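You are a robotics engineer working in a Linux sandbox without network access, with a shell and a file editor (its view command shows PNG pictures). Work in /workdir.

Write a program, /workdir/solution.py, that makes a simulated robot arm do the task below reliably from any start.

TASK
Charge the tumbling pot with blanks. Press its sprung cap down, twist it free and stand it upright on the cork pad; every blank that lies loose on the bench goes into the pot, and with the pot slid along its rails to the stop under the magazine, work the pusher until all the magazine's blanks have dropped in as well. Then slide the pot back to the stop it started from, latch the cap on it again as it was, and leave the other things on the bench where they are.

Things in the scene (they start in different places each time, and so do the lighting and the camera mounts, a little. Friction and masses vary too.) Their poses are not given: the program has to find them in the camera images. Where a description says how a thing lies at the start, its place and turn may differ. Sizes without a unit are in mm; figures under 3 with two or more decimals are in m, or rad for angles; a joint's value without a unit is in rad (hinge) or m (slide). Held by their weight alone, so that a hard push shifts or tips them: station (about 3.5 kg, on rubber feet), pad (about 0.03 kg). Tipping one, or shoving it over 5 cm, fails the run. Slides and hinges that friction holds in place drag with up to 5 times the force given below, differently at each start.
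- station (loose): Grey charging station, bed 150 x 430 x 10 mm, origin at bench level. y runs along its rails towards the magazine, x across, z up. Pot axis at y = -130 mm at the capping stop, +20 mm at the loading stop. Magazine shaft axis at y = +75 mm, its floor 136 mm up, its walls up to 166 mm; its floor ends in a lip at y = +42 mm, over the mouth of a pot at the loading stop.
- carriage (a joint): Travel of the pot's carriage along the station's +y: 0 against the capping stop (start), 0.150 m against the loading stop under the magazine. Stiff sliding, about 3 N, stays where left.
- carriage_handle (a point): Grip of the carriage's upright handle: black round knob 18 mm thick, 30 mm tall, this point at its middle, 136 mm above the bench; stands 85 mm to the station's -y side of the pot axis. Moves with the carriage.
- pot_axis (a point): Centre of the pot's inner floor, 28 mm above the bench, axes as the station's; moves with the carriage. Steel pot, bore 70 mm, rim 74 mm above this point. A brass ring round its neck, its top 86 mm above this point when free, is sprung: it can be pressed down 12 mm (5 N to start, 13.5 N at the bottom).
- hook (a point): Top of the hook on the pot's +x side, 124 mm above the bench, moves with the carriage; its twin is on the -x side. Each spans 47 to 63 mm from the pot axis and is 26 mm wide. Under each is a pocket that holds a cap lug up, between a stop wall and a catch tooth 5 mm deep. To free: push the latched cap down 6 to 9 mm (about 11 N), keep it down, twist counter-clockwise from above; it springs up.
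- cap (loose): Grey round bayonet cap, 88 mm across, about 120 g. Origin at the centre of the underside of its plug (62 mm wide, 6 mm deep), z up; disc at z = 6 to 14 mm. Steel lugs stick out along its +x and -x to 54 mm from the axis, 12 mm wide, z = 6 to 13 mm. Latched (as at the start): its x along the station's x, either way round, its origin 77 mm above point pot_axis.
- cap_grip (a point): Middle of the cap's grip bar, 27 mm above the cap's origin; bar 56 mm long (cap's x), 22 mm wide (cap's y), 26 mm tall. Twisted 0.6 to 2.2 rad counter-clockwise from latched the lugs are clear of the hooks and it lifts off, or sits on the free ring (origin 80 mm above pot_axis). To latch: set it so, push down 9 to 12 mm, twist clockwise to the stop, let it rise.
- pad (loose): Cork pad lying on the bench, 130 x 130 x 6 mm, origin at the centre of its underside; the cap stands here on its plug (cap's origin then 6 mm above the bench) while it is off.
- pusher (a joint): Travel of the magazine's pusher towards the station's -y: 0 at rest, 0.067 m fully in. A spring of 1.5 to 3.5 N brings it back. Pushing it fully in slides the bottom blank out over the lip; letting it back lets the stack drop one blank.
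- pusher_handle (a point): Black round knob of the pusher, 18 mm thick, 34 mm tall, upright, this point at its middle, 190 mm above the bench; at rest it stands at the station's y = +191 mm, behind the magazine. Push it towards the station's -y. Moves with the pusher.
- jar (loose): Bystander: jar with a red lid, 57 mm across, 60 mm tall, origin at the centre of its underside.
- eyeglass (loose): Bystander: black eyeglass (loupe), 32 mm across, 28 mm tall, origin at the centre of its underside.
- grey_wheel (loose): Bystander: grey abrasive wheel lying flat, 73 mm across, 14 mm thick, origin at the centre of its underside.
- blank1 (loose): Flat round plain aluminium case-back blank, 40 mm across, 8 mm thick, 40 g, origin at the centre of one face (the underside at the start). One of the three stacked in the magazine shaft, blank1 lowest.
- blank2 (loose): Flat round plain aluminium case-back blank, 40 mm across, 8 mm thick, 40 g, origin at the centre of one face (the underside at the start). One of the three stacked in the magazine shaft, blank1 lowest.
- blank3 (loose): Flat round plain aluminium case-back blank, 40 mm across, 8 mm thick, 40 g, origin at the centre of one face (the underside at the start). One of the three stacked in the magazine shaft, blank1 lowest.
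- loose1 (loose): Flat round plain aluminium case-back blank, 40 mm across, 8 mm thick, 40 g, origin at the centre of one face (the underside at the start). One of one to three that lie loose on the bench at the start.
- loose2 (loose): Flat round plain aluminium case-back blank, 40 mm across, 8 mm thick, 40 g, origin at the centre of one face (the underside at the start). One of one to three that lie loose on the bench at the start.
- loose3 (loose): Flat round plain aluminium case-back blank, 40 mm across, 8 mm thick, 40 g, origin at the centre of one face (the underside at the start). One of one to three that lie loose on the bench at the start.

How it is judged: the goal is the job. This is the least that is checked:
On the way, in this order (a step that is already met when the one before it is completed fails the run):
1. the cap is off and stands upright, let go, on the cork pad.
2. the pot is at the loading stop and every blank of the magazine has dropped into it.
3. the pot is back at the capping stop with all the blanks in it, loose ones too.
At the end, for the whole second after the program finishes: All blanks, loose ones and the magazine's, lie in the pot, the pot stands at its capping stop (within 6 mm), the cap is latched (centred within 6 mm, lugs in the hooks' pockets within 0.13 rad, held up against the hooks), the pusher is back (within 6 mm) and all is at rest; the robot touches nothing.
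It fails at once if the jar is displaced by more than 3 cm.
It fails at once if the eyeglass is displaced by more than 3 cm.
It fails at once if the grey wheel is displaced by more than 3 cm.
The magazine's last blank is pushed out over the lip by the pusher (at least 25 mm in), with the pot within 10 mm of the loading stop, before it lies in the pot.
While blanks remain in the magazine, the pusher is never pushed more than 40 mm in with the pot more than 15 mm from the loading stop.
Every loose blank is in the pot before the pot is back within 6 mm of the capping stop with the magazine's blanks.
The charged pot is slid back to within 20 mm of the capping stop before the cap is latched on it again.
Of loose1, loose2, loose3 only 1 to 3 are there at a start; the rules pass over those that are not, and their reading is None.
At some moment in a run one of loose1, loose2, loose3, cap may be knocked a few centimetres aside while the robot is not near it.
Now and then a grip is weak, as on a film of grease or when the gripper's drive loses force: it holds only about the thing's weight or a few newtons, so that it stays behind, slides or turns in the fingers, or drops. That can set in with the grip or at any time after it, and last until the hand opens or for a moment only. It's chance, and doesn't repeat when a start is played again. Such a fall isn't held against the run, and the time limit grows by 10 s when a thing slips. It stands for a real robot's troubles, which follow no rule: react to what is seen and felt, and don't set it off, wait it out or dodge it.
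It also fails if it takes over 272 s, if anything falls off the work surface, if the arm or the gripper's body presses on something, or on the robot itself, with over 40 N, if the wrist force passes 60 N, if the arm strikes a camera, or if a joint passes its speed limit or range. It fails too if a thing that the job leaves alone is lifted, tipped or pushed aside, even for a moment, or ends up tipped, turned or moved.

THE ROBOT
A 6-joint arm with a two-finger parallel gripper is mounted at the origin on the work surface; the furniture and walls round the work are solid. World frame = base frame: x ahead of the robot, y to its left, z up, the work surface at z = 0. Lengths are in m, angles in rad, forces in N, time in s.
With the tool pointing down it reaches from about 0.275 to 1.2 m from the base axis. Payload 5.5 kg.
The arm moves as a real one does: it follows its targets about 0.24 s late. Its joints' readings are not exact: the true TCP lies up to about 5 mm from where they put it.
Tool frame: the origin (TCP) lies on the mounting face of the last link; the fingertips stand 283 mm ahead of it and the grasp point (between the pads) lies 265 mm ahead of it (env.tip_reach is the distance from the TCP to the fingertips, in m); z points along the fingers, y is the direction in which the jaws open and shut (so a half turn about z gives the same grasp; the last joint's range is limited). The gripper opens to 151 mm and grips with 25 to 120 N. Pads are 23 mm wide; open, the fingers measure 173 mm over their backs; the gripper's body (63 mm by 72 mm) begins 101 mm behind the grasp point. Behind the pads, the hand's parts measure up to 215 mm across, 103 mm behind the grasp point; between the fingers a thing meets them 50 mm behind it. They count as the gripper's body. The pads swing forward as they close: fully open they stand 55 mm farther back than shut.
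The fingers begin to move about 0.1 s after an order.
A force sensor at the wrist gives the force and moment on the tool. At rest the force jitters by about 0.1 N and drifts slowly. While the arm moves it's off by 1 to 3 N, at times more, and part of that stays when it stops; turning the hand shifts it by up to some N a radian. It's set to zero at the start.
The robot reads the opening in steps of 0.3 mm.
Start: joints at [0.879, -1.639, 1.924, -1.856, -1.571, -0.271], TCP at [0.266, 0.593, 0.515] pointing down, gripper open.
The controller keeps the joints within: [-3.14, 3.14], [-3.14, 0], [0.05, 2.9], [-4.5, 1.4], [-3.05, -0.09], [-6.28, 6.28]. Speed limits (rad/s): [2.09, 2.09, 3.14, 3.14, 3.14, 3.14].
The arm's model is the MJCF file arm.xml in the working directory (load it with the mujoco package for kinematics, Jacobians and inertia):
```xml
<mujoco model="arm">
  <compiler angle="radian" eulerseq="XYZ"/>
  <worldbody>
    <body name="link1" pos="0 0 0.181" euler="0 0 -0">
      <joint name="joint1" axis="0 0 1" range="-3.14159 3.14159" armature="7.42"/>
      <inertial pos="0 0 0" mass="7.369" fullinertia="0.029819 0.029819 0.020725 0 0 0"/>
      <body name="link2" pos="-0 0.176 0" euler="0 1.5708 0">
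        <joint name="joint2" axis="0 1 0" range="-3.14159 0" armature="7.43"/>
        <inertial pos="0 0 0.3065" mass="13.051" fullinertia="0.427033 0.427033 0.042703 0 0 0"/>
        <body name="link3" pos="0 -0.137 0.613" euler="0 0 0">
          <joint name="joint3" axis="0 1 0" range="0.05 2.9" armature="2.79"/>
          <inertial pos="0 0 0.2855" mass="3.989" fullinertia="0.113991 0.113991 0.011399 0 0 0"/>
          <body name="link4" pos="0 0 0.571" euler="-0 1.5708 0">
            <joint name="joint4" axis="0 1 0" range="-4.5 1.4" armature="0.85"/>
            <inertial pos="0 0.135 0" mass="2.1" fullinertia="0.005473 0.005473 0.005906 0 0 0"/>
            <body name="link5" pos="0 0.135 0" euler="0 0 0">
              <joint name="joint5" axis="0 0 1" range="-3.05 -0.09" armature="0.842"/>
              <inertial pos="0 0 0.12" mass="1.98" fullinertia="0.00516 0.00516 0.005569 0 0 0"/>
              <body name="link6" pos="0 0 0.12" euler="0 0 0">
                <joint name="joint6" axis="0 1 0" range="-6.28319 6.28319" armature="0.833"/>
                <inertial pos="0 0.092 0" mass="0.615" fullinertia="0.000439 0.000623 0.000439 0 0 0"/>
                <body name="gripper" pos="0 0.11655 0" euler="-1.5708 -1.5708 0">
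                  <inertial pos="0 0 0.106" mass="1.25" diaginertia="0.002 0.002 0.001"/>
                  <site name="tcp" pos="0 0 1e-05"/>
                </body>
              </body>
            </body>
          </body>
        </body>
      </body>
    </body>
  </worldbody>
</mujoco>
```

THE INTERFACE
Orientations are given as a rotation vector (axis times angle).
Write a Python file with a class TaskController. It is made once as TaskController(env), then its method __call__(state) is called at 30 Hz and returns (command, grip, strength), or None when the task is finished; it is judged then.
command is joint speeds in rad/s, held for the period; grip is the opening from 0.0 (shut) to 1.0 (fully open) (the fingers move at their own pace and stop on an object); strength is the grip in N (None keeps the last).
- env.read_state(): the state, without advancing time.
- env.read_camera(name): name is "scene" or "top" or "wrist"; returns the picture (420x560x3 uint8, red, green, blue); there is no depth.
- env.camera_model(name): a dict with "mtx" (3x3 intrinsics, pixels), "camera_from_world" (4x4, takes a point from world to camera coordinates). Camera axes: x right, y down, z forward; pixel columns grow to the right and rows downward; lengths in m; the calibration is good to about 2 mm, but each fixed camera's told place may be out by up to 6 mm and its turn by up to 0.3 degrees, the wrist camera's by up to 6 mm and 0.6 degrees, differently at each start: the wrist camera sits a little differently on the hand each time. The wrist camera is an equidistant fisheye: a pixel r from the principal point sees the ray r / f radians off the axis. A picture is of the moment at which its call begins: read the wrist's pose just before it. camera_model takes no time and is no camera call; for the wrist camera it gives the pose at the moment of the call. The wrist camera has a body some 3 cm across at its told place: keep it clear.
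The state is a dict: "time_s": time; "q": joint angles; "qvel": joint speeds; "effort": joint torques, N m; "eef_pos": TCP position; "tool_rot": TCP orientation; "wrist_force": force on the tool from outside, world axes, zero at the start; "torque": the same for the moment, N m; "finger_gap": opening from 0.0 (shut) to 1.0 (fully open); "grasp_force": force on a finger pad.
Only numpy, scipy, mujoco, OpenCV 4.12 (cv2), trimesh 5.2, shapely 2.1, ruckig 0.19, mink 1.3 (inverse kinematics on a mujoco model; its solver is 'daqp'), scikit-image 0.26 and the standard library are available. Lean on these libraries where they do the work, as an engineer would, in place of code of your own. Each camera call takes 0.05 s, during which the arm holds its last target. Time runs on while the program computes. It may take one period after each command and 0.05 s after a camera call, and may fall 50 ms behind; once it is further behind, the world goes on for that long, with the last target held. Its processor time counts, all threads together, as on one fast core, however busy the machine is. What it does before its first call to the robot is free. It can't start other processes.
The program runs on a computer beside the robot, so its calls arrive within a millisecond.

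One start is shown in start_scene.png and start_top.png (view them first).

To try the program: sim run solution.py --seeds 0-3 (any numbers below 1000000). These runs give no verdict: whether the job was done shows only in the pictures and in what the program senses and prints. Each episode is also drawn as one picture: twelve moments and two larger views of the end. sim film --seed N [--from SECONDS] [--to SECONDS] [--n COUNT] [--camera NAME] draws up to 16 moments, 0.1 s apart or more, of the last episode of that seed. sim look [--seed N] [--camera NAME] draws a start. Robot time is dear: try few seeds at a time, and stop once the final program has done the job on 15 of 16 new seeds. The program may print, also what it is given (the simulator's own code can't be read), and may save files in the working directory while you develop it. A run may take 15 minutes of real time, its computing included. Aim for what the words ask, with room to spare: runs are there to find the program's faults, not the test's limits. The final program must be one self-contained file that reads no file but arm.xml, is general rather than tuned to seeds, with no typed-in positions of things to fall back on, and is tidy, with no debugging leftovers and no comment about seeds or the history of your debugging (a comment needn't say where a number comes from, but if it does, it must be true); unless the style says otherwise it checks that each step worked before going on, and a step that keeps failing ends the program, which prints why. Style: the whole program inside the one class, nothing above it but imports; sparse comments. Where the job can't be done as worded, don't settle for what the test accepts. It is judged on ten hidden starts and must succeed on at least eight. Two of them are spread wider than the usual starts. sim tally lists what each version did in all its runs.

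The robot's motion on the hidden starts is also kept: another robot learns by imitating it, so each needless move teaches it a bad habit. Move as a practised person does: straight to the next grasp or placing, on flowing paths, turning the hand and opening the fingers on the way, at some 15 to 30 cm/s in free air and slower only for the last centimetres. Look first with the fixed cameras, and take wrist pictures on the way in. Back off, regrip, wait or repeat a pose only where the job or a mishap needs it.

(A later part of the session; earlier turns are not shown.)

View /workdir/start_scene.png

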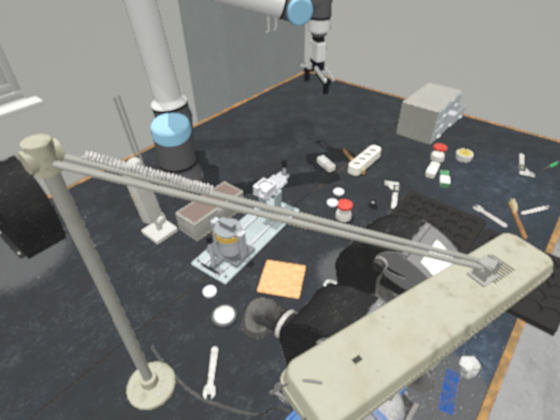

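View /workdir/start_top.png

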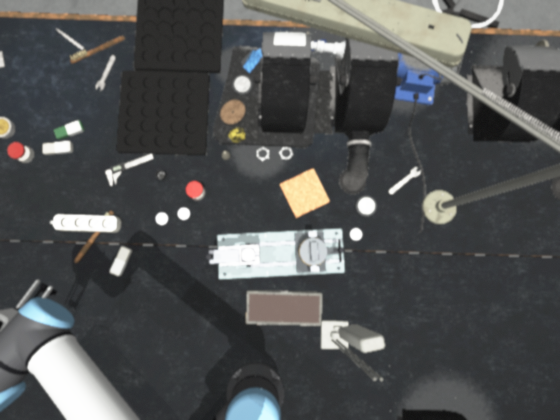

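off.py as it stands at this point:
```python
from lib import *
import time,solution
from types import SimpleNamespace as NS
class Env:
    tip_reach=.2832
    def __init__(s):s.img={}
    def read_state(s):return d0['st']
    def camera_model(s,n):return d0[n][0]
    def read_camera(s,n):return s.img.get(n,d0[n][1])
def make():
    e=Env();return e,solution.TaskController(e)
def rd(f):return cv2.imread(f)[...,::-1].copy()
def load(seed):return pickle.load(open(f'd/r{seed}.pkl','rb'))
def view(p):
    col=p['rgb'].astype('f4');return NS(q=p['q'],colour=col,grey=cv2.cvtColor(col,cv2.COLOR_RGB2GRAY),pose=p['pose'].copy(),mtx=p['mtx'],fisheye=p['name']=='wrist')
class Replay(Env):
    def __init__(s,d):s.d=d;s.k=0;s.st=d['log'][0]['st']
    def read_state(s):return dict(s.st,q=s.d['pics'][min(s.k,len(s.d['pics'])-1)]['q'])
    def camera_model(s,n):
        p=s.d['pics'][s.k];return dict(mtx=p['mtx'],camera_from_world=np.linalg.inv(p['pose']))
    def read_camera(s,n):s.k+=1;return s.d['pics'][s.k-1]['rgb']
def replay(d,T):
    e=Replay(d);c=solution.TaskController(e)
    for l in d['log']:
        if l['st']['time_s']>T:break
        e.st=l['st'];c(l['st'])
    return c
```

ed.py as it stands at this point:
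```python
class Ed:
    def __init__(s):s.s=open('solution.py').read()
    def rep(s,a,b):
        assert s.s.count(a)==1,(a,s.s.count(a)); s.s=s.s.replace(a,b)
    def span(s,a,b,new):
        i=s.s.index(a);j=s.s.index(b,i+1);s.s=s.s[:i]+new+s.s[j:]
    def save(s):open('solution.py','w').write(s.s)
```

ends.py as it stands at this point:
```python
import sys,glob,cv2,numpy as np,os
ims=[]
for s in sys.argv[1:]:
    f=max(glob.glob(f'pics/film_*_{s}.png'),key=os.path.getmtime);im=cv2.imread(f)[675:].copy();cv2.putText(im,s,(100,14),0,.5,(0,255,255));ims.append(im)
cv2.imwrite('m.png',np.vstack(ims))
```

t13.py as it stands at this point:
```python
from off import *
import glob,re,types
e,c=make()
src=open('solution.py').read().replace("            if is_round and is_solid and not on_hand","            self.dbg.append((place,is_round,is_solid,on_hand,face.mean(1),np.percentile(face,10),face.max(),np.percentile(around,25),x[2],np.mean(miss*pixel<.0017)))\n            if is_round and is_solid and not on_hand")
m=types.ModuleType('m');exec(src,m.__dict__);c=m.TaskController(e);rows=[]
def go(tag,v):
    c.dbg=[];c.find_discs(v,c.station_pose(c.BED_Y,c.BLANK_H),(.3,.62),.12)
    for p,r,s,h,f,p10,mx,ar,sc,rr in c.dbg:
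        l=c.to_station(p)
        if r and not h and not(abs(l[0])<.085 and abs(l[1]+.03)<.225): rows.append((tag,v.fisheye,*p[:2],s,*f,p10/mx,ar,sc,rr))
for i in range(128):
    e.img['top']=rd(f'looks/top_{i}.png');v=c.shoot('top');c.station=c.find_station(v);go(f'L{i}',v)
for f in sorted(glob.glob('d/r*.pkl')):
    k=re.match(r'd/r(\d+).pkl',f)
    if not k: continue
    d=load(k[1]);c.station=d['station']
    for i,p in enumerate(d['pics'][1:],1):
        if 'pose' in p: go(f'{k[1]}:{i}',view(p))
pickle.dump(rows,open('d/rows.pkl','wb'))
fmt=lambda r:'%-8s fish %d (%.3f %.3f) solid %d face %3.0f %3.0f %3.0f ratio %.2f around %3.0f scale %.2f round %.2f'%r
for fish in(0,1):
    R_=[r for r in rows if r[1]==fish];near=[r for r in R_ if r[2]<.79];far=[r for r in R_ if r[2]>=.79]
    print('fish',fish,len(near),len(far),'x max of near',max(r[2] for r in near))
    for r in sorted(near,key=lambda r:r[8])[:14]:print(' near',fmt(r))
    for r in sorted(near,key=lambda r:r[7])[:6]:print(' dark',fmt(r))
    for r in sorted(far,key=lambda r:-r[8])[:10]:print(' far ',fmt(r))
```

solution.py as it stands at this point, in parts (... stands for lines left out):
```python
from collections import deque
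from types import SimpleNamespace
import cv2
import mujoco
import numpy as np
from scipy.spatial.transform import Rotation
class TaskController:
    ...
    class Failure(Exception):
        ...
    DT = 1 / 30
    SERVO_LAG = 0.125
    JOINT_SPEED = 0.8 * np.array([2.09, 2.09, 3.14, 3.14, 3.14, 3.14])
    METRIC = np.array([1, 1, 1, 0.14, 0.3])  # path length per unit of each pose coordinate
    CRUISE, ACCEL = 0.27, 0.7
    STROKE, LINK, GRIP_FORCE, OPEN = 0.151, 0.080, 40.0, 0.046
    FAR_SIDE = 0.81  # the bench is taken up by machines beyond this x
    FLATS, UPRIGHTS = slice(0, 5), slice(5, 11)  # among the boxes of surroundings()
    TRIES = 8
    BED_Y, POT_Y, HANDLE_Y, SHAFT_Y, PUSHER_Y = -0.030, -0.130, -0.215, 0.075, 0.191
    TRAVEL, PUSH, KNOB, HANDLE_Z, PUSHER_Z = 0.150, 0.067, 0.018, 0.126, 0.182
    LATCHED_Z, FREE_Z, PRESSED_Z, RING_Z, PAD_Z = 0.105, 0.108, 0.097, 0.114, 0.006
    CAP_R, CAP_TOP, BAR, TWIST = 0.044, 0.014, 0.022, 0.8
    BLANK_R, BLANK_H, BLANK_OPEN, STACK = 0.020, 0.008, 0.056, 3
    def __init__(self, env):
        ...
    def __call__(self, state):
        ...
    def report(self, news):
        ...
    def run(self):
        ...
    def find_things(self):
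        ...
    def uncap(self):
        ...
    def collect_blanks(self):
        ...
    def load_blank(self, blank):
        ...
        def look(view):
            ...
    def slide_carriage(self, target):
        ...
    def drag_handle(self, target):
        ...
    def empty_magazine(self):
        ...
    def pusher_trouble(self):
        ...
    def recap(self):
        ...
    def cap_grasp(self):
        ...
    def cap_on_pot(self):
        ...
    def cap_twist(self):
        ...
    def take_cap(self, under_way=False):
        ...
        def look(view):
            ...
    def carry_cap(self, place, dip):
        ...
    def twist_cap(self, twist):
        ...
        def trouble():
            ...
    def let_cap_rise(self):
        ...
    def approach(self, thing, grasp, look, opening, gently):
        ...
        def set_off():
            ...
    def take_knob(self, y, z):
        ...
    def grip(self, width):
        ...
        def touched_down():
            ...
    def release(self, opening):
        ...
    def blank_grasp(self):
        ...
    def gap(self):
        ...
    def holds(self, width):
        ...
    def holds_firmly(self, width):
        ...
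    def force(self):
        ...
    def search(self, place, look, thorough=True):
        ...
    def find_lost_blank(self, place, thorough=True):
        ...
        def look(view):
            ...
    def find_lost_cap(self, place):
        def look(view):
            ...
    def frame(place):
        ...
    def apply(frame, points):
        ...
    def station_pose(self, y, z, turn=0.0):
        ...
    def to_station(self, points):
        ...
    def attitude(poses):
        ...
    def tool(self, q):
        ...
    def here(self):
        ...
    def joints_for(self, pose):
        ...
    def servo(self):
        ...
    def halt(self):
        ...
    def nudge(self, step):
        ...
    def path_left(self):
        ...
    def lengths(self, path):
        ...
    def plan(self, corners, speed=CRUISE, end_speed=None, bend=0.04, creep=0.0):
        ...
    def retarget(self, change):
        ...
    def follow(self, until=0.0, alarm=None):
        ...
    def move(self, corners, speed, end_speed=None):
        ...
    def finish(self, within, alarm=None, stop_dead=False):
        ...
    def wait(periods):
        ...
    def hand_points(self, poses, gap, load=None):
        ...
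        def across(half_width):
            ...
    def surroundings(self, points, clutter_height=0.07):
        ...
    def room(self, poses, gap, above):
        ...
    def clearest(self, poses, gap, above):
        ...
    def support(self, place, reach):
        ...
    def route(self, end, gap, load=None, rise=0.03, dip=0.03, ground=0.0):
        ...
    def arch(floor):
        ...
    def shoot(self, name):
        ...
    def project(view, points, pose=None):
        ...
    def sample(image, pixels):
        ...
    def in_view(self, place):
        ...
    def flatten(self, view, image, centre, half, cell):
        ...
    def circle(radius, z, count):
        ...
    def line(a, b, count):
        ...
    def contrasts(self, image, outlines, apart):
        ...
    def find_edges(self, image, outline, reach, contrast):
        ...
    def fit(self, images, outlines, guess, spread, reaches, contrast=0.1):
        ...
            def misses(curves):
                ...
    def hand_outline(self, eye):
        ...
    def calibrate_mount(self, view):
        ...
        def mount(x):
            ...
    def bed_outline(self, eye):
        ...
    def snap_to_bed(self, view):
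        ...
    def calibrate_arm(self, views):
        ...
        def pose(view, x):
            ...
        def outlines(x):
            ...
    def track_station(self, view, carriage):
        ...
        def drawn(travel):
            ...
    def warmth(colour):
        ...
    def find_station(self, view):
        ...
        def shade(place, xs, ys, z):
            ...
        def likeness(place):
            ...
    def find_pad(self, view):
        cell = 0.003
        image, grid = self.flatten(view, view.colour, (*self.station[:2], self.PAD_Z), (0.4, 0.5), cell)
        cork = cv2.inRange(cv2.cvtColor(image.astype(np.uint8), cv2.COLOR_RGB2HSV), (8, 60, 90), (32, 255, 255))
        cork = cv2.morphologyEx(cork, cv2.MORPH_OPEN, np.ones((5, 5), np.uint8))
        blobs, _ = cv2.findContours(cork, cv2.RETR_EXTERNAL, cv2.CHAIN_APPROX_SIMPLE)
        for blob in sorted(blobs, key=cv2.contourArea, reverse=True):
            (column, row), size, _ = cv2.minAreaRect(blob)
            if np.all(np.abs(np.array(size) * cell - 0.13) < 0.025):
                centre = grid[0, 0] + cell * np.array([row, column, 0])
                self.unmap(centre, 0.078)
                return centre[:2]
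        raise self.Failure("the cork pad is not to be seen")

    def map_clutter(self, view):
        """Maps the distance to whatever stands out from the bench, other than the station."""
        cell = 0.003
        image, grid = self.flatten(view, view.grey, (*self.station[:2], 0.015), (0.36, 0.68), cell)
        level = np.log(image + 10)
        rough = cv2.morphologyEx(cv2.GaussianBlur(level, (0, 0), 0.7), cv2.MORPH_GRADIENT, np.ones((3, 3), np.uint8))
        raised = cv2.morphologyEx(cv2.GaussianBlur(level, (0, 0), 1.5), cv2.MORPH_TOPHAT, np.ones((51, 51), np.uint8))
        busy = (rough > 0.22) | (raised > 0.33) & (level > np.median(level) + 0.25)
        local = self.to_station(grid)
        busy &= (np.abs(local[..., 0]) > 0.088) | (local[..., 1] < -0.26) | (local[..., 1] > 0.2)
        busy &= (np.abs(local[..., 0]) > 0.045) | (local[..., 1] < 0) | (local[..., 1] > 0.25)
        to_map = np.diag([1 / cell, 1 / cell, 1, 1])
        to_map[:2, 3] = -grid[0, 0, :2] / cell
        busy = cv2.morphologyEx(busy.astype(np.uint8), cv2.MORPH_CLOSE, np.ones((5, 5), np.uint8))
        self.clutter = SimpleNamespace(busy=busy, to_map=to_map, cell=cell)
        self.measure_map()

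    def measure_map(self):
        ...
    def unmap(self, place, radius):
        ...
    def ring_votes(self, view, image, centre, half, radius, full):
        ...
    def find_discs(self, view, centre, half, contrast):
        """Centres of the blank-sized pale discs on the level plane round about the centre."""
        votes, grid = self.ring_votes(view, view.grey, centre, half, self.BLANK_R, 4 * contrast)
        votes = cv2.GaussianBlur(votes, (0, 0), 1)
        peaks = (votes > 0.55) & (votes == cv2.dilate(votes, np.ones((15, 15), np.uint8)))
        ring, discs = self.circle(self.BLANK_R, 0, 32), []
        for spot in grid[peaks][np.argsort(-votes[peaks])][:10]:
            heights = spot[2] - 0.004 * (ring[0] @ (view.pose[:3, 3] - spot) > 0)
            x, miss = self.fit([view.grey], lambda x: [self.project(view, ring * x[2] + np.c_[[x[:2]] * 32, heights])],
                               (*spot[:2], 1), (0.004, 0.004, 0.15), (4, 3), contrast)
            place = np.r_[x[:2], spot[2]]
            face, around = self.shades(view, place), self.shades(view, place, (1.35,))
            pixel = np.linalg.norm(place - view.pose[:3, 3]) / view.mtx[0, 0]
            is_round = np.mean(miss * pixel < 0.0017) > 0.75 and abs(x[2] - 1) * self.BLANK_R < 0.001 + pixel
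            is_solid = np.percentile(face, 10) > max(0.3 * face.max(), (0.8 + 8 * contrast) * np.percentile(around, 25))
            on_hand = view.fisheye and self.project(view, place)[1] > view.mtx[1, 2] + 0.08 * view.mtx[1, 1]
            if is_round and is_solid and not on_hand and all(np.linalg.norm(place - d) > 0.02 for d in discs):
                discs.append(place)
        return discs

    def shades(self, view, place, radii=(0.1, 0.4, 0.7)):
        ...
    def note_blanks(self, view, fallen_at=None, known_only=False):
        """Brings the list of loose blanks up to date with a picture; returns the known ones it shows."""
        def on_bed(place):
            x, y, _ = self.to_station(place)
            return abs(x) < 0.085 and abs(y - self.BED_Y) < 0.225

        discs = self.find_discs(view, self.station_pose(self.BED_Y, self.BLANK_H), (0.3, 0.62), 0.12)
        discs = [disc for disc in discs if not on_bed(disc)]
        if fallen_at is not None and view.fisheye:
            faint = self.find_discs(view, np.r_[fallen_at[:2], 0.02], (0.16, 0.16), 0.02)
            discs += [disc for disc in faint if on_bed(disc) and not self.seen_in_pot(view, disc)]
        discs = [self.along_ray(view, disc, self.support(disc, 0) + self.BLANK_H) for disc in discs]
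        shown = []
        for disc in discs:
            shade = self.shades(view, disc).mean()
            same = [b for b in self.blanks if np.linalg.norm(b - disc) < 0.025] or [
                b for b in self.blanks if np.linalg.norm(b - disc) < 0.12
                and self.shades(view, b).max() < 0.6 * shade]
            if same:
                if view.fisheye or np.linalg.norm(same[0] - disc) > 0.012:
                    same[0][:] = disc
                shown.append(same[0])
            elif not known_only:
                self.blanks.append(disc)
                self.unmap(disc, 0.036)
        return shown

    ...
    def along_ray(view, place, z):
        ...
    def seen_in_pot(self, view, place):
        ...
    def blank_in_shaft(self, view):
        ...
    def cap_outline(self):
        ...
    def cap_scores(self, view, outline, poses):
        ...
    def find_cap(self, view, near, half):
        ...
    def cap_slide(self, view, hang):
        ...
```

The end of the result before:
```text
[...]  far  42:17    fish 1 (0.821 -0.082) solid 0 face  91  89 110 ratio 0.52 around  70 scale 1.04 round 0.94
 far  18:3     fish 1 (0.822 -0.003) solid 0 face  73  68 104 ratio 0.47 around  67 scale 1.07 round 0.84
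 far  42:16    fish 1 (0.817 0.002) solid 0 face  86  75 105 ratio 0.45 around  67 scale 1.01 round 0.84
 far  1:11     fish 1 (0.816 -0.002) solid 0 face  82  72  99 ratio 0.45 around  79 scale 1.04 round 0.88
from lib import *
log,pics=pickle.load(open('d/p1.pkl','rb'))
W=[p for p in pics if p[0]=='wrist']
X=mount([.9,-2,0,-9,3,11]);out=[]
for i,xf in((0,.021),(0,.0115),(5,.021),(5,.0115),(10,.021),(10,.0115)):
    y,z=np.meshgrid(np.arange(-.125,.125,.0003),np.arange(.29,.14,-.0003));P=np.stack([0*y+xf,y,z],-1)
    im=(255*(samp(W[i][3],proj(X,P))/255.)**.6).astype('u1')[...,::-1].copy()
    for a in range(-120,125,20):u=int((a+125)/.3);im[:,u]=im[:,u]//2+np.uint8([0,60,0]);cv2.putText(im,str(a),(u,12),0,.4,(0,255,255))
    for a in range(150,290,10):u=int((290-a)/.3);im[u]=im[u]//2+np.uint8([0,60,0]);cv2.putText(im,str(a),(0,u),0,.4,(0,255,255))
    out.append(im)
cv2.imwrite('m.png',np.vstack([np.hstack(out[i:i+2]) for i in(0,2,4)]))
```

```bash
cd /workdir && cat > t14.py <<'P'
from off import *
import types
src=open('solution.py').read().replace("            if is_round and is_solid and not on_hand","            if is_round: print(view.fisheye,place.round(3),is_solid,on_hand,face.mean(1).round(),np.percentile(face,10).round(),face.max().round(),np.percentile(around,25).round(),x[2].round(2),np.mean(miss*pixel<.0017),round(pixel*1e3,2),self.project(view,place).round())\n            if is_round and is_solid and not on_hand")
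m=types.ModuleType('m');exec(src,m.__dict__);solution.TaskController=m.TaskController
d=load(1007);c=replay(d,3);print(c.blanks)
for r in pickle.load(open('d/rows.pkl','rb')):
    if r[2]>=.79 and r[4]:print(r)
rows=pickle.load(open('d/rows.pkl','rb'))
for fish in(0,1):
    a=np.array([(min(r[5:8])/r[9],r[10]) for r in rows if r[1]==fish and r[2]<.79]);print(fish,np.percentile(a,[0,1,5,50,99,100],axis=0).T.round(2))
    print(sorted(round(min(r[5:8])/r[9],2) for r in rows if r[1]==fish and r[2]>=.79))
P
python t14.py
```

```text
False [ 0.63 -0.32  0.01] True False [254. 254. 253.] 252.0 254.0 82.0 1.08 1.0 3.56 [361. 198.]
False [0.54 0.42 0.01] True False [254. 254. 254.] 253.0 255.0 68.0 1.1 1.0 3.62 [150. 227.]
False [0.42 0.39 0.01] True False [254. 255. 254.] 254.0 255.0 73.0 1.1 1.0 3.6 [159. 262.]
True [0.54 0.42 0.01] True False [255. 255. 255.] 255.0 255.0 56.0 0.99 1.0 1.46 [363.  59.]
True [0.42 0.39 0.01] True False [219. 219. 221.] 218.0 236.0 44.0 0.99 1.0 1.42 [321. 134.]
True [0.42 0.39 0.01] True False [188. 187. 188.] 185.0 193.0 33.0 0.98 1.0 1.45 [194. 124.]
True [0.54 0.42 0.01] True False [251. 251. 248.] 250.0 252.0 37.0 0.98 1.0 1.46 [207.  38.]
True [ 0.82 -0.09  0.01] True False [ 62.  65. 106.] 55.0 150.0 26.0 1.01 0.8125 2.11 [546.  50.]
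True [ 0.82 -0.    0.01] False False [73. 65. 87.] 57.0 135.0 52.0 1.04 0.875 1.97 [516.  23.]
True [ 0.63 -0.32  0.01] True False [253. 253. 253.] 253.0 254.0 53.0 0.95 1.0 2.02 [534. 122.]
True [0.42 0.39 0.01] True False [254. 254. 254.] 254.0 254.0 58.0 0.99 1.0 1.67 [108. 180.]
[array([ 0.63, -0.32,  0.01]), array([0.54, 0.42, 0.01]), array([0.42, 0.39, 0.01]), array([ 0.82, -0.09,  0.01])]
('1007:3', True, np.float64(0.8279134331003748), np.float64(-0.0840156024892217), np.True_, np.float32(62.34291), np.float32(64.51642), np.float32(104.895676), np.float32(0.37887895), np.float32(27.72525), np.float64(1.0189380384966495), np.float64(0.78125))
('21:3', True, np.float64(0.8269111854421011), np.float64(-0.08399373466240462), np.True_, np.float32(64.83574), np.float32(58.30945), np.float32(95.90295), np.float32(0.31189346), np.float32(28.377962), np.float64(1.007537952156642), np.float64(0.8125))
('42:2', True, np.float64(0.8263255121865376), np.float64(-0.08344548629247142), np.True_, np.float32(85.83865), np.float32(77.87423), np.float32(134.67834), np.float32(0.34860808), np.float32(37.54603), np.float64(1.0292740233598339), np.float64(0.84375))
0 [[2.88 2.93 3.09 3.57 4.28 5.33]
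 [1.03 1.06 1.07 1.1  1.14 1.14]]
[np.float32(0.92), np.float32(0.95), np.float32(1.02), np.float32(1.03), np.float32(1.05), np.float32(1.06)]
1 [[ 2.39  2.92  3.16  4.5   8.5  10.01]
 [ 0.93  0.95  0.96  0.99  1.03  1.04]]
[np.float32(0.92), np.float32(1.01), np.float32(1.02), np.float32(1.07), np.float32(1.13), np.float32(1.16), np.float32(1.21), np.float32(1.23), np.float32(1.26), np.float32(1.27), np.float32(1.3), np.float32(1.35), np.float32(1.36), np.float32(1.36), np.float32(1.37), np.float32(1.55), np.float32(1.59), np.float32(1.69), np.float32(1.83), np.float32(2.05), np.float32(2.07), np.float32(2.25)]
```

```bash
cd /workdir && sed -e 's/self.dbg.append((place,is_round,is_solid,on_hand,face.mean(1),/self.dbg.append((place,is_round,is_solid,on_hand,np.array([np.median(face[:2]),np.percentile(self.shades(view,place,(.85,)),25),np.median(self.shades(view,place,(.85,)))]),/' t13.py | head -n -7 > t15.py; cat >> t15.py <<'P'
for fish in(0,1):
  for k in (6,7):
    print(fish,k,'blanks',np.sort([r[k]/r[5] for r in rows if r[1]==fish and r[2]<.79])[-6:].round(2),'rings',np.sort([r[k]/r[5] for r in rows if r[1]==fish and r[2]>=.79]).round(2),[round(r[k]/r[5],2) for r in rows if r[1]==fish and r[2]>=.79 and r[4]])
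P
python t15.py
```

```text
0 6 blanks [0.99 0.99 0.99 0.99 1.   1.  ] rings [2.07 2.1  2.14 2.22 2.26 2.35] []
0 7 blanks [1. 1. 1. 1. 1. 1.] rings [2.12 2.22 2.24 2.3  2.31 2.46] []
1 6 blanks [1.01 1.01 1.01 1.01 1.03 1.04] rings [1.63 1.76 1.79 1.83 1.89 1.95 1.98 2.03 2.13 2.27 2.28 2.3  2.31 2.33 2.38 2.4  2.45 2.47 2.48 2.5  2.55 2.6 ] [np.float32(2.27), np.float32(2.31), np.float32(2.33)]
1 7 blanks [1.26 1.26 1.27 1.28 1.32 1.52] rings [1.95 1.97 2.08 2.16 2.17 2.22 2.24 2.27 2.36 2.44 2.49 2.49 2.49 2.54 2.54 2.6  2.62 2.71 2.72 2.74 2.75 2.78] [np.float32(2.49), np.float32(2.71), np.float32(2.54)]
```

```bash
cd /workdir && cat > e6.py <<'P'
from ed import Ed
e=Ed()
e.rep("""            face, around = self.shades(view, place), self.shades(view, place, (1.35,))
""","""            face, (rim, around) = self.shades(view, place), self.shades(view, place, (0.85, 1.35))
""")
e.rep("""            on_hand = view""","""            is_solid &= np.percentile(rim, 25) < 1.3 * np.median(face[:2])
            on_hand = view""")
e.rep("discs = [disc for disc in discs if not on_bed(disc)]","discs = [disc for disc in discs if not on_bed(disc) and disc[0] < self.FAR_SIDE]")
e.save()
P
python e6.py; python - <<'P'
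from off import *
c=replay(load(1007),3);print(c.blanks)
P
python t13.py | grep '^fish'; sim run solution.py --seeds 1007,2000-2002 && python ends.py 1007 2000 2001 2002
```

View /workdir/m.png

```text
[array([ 0.63, -0.32,  0.01]), array([0.54, 0.42, 0.01]), array([0.42, 0.39, 0.01])]
fish 0 309 6 x max of near 0.6990032740799073
fish 1 154 22 x max of near 0.6735816531421305
seed 1007: ran (59.27 s)
  peaks (forces smoothed over 0.04 s; joint_speed as a share of its limit): {'wrist_N': 24.95, 'joint_speed': 0.41}
  printed:
    5.8 s: the cap has slipped or jammed in the twist
    18.2 s: looking for a blank that has slipped or moved
    58.0 s: the pot is charged and capped
seed 2000: ran (43.57 s)
  peaks (forces smoothed over 0.04 s; joint_speed as a share of its limit): {'wrist_N': 31.19, 'joint_speed': 0.34}
  printed:
    42.3 s: the pot is charged and capped
seed 2001: ran (50.3 s)
  peaks (forces smoothed over 0.04 s; joint_speed as a share of its limit): {'wrist_N': 25.78, 'joint_speed': 0.34}
  printed:
    49.0 s: the pot is charged and capped
seed 2002: ran (53.23 s)
  peaks (forces smoothed over 0.04 s; joint_speed as a share of its limit): {'wrist_N': 30.75, 'joint_speed': 0.34}
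  printed:
    51.9 s: the pot is charged and capped
seed 1007 drawn, picture: /workdir/pics/film_64_1007.png
seed 2000 drawn, picture: /workdir/pics/film_64_2000.png
seed 2001 drawn, picture: /workdir/pics/film_64_2001.png
seed 2002 drawn, picture: /workdir/pics/film_64_2002.png
4 run
```

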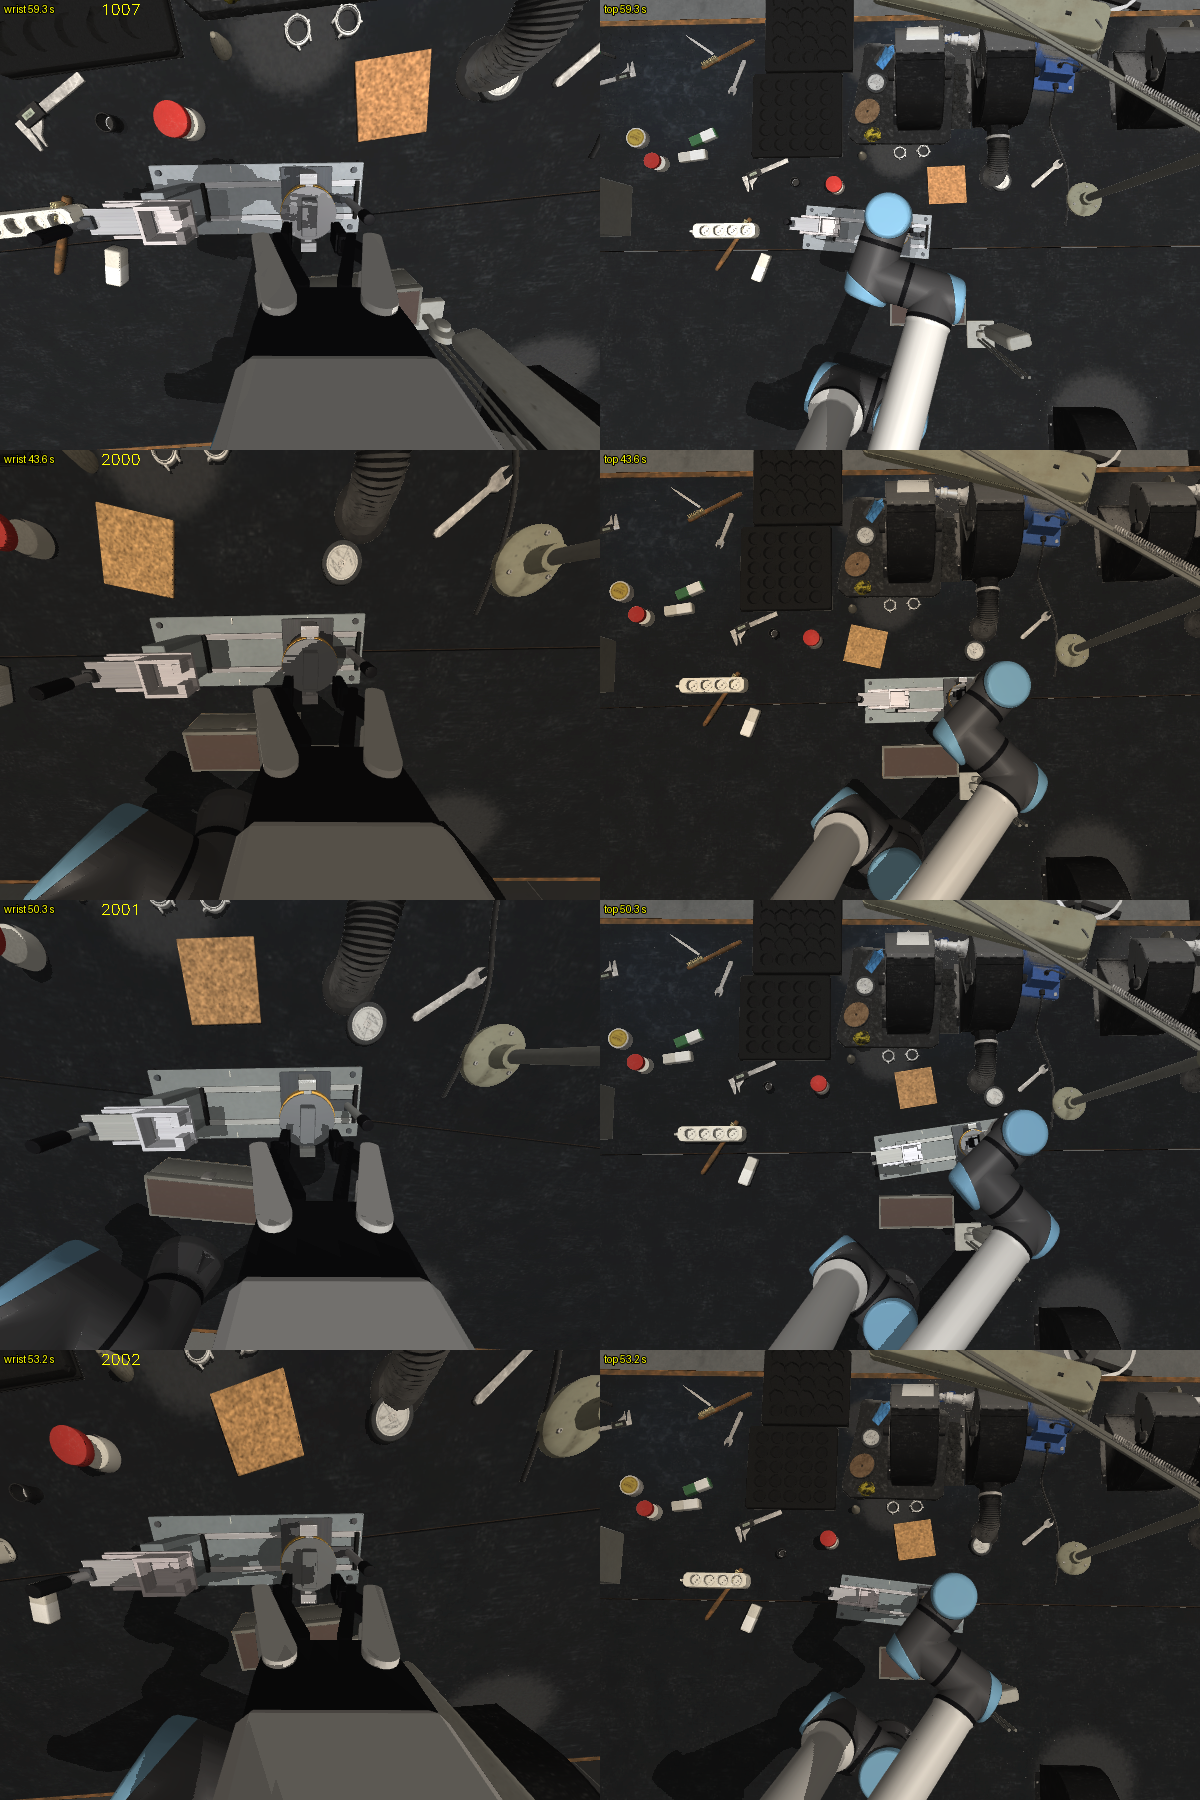

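```bash
cd /workdir && sim run solution.py --seeds 2003-2006 && python ends.py 2003 2004 2005 2006
```

View /workdir/m.png

```text
seed 2003: ran (49.15 s)
  peaks (forces smoothed over 0.04 s; joint_speed as a share of its limit): {'wrist_N': 24.54, 'joint_speed': 0.58}
  printed:
    39.4 s: looking for the cap, which has slipped or moved
    47.9 s: the pot is charged and capped
seed 2004: ran (54.17 s)
  peaks (forces smoothed over 0.04 s; joint_speed as a share of its limit): {'wrist_N': 25.04, 'joint_speed': 0.34}
  printed:
    52.9 s: the pot is charged and capped
seed 2005: ran (43.37 s)
  peaks (forces smoothed over 0.04 s; joint_speed as a share of its limit): {'wrist_N': 27.38, 'joint_speed': 0.34}
  printed:
    42.1 s: the pot is charged and capped
seed 2006: ran (4.05 s)
  peaks (forces smoothed over 0.04 s; joint_speed as a share of its limit): {'wrist_N': 1.83, 'joint_speed': 0.31}
  printed:
    2.8 s: stopping, as the cork pad is not to be seen
seed 2003 drawn, picture: /workdir/pics/film_68_2003.png
seed 2004 drawn, picture: /workdir/pics/film_68_2004.png
seed 2005 drawn, picture: /workdir/pics/film_68_2005.png
seed 2006 drawn, picture: /workdir/pics/film_68_2006.png
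4 run
```

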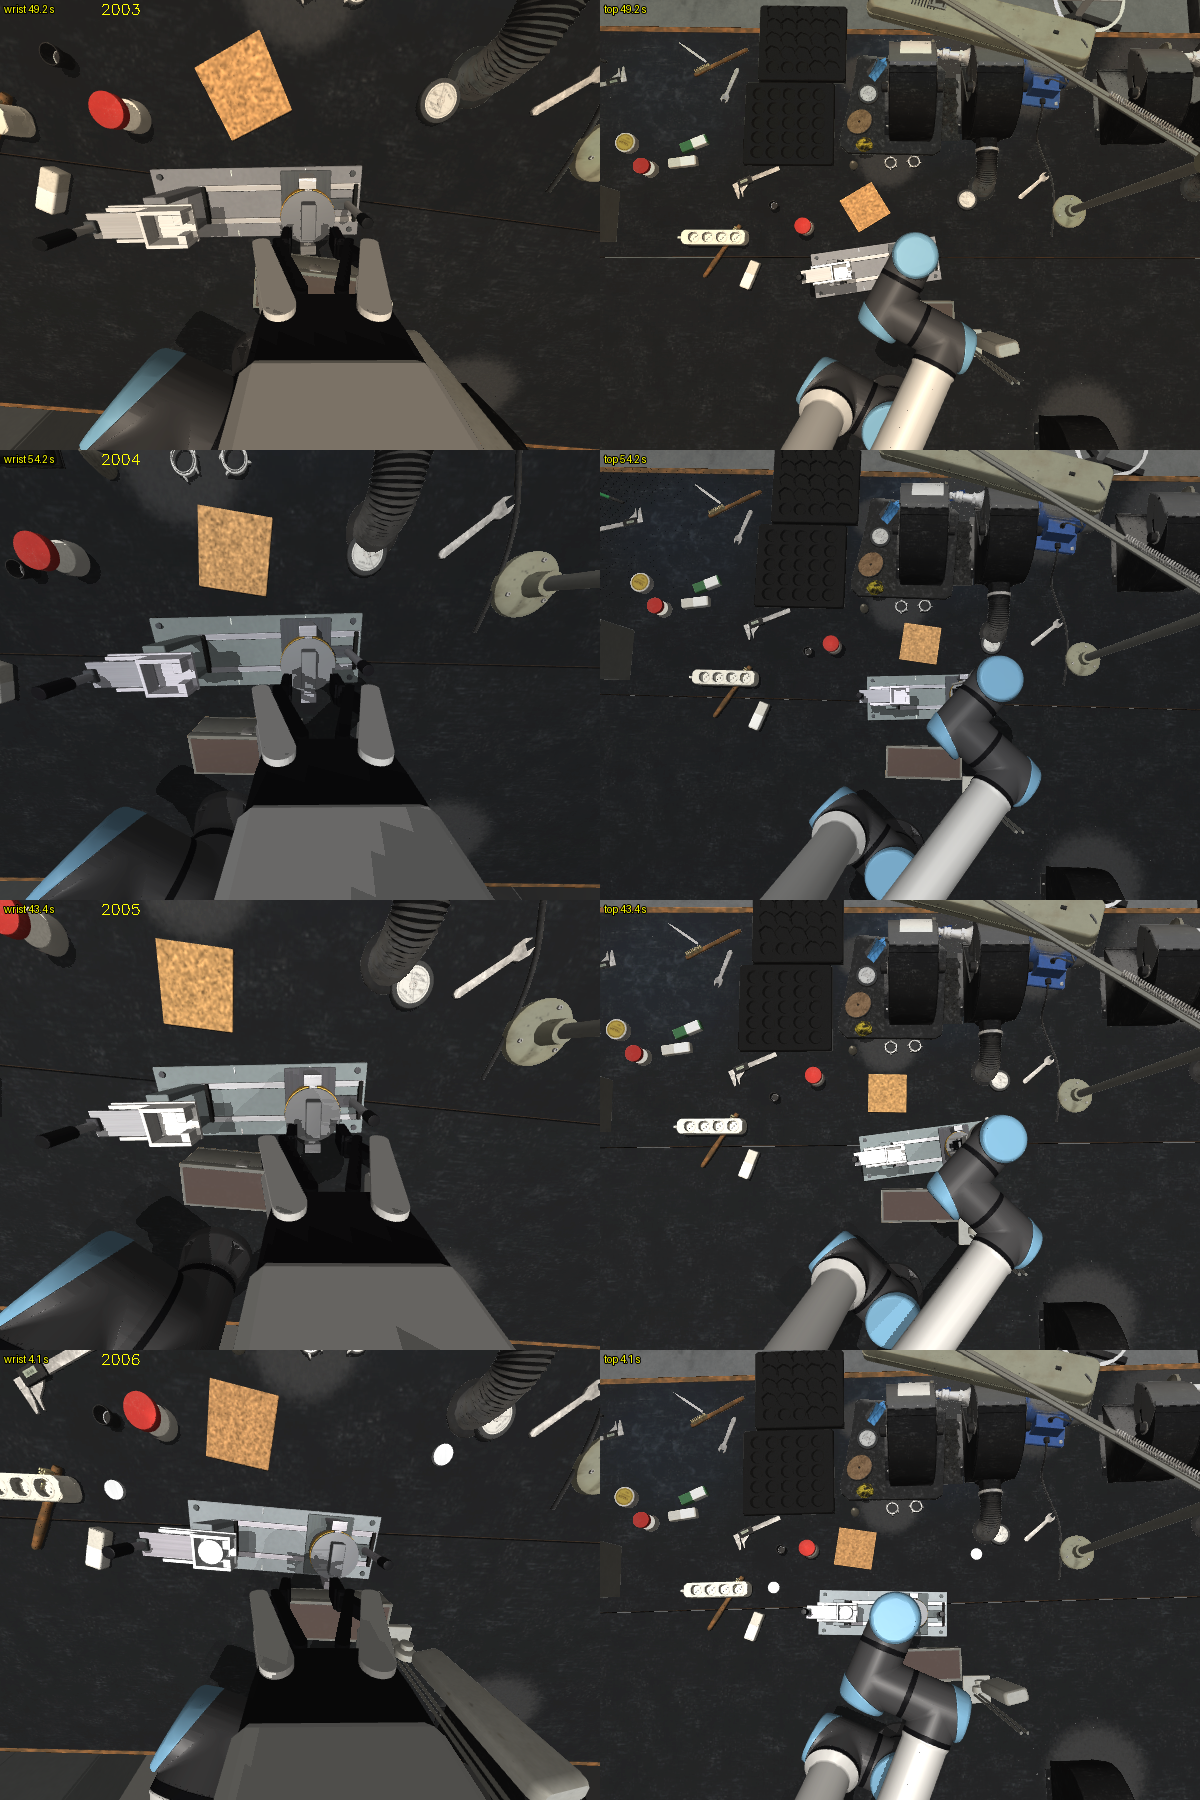

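```bash
cd /workdir && sim look --seed 2006 --camera top; ls -lt *.png pics | head -5; ls looks | wc -l
```

```text
picture: /workdir/pics/look_171.png
-rw-r--r-- 1 agent agent 2322135 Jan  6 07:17 m.png
-rw-r--r-- 1 agent agent  799201 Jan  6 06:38 m2.png
-rw-r--r-- 1 agent agent 3980289 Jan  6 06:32 m1.png
-rw-r--r-- 1 agent agent 3988893 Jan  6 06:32 m0.png
-rw-r--r-- 1 agent agent 3734884 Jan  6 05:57 m3.png
168
```

```bash
cd /workdir && cp pics/look_171.png looks/top_2006.png && cat > t16.py <<'P'
from off import *
e,c=make();ims=[]
e.img['top']=rd('looks/top_2006.png');v=c.shoot('top');c.station=c.find_station(v);print(c.station)
image,grid=c.flatten(v,v.colour,(*c.station[:2],.006),(.4,.5),.003);hsv=cv2.cvtColor(image.astype(np.uint8),cv2.COLOR_RGB2HSV)
cork=cv2.inRange(hsv,(8,60,90),(32,255,255));cork=cv2.morphologyEx(cork,cv2.MORPH_OPEN,np.ones((5,5),np.uint8))
for b in cv2.findContours(cork,cv2.RETR_EXTERNAL,cv2.CHAIN_APPROX_SIMPLE)[0]:print(cv2.minAreaRect(b))
cv2.imwrite('m.png',np.hstack([cv2.resize(e.img['top'][...,::-1],None,fx=1.5,fy=1.5),cv2.resize(np.dstack([cork]*3)[::-1,::-1],(788,630))]))
P
python t16.py
```

View /workdir/m.png

```text
[ 0.45  0.09 -0.01]
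((180.0, 265.0), (2.0, 4.0), 90.0)
((187.1615447998047, 205.70770263671875), (51.10231018066406, 47.257232666015625), 7.125016689300537)
((332.5, 144.0), (6.0, 3.0), 90.0)
```

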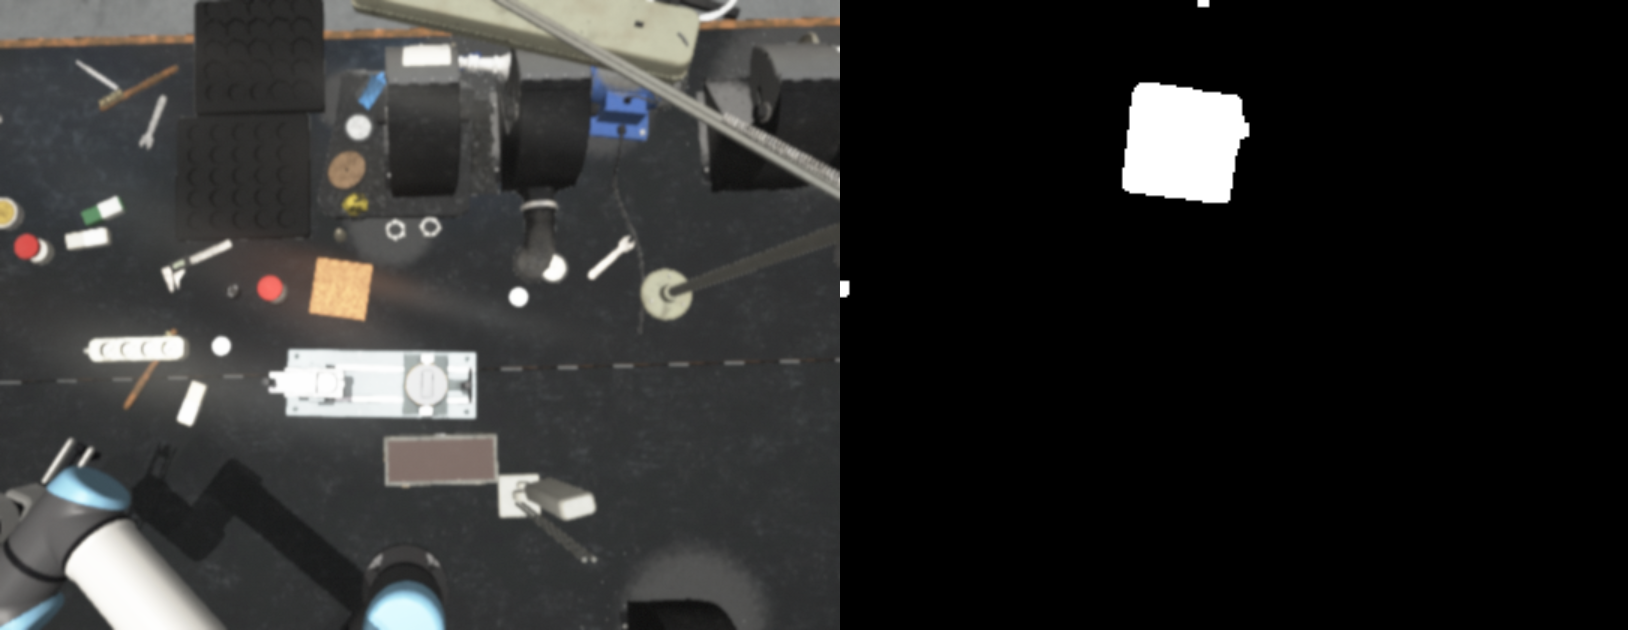

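```bash
cd /workdir && cat > e7.py <<'P'
from ed import Ed
e=Ed()
e.span("        cork = cv2.inRange(","    def map_clutter","""        orange = np.minimum(image[..., 0] - image[..., 2], 3 * (image[..., 1] - image[..., 2]))
        _, strength, _, spot = cv2.minMaxLoc(cv2.blur(orange, (31, 31), borderType=cv2.BORDER_CONSTANT))
        cork = cv2.morphologyEx((orange > 0.6 * strength).astype(np.uint8), cv2.MORPH_OPEN, np.ones((9, 9), np.uint8))
        for blob in cv2.findContours(cork, cv2.RETR_EXTERNAL, cv2.CHAIN_APPROX_SIMPLE)[0]:
            (column, row), size, _ = cv2.minAreaRect(blob)
            if cv2.pointPolygonTest(blob, spot, False) > 0 and np.all(np.abs(np.array(size) * cell - 0.13) < 0.035):
                centre = grid[0, 0] + cell * np.array([row, column, 0])
                self.unmap(centre, 0.078)
                return centre[:2]
        raise self.Failure("the cork pad is not to be seen")

""")
e.save()
P
python e7.py
time (for s in $(seq 3000 3199); do f=$(sim look --seed $s --camera top | awk '{print $2}'); mv $f looks/top_$s.png; done; for s in $(seq 3000 3079); do f=$(sim look --seed $s --camera wrist | awk '{print $2}'); mv $f looks/wrist_$s.png; done)
```

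```text

real	18m57.092s
user	0m12.230s
sys	0m3.420s
```

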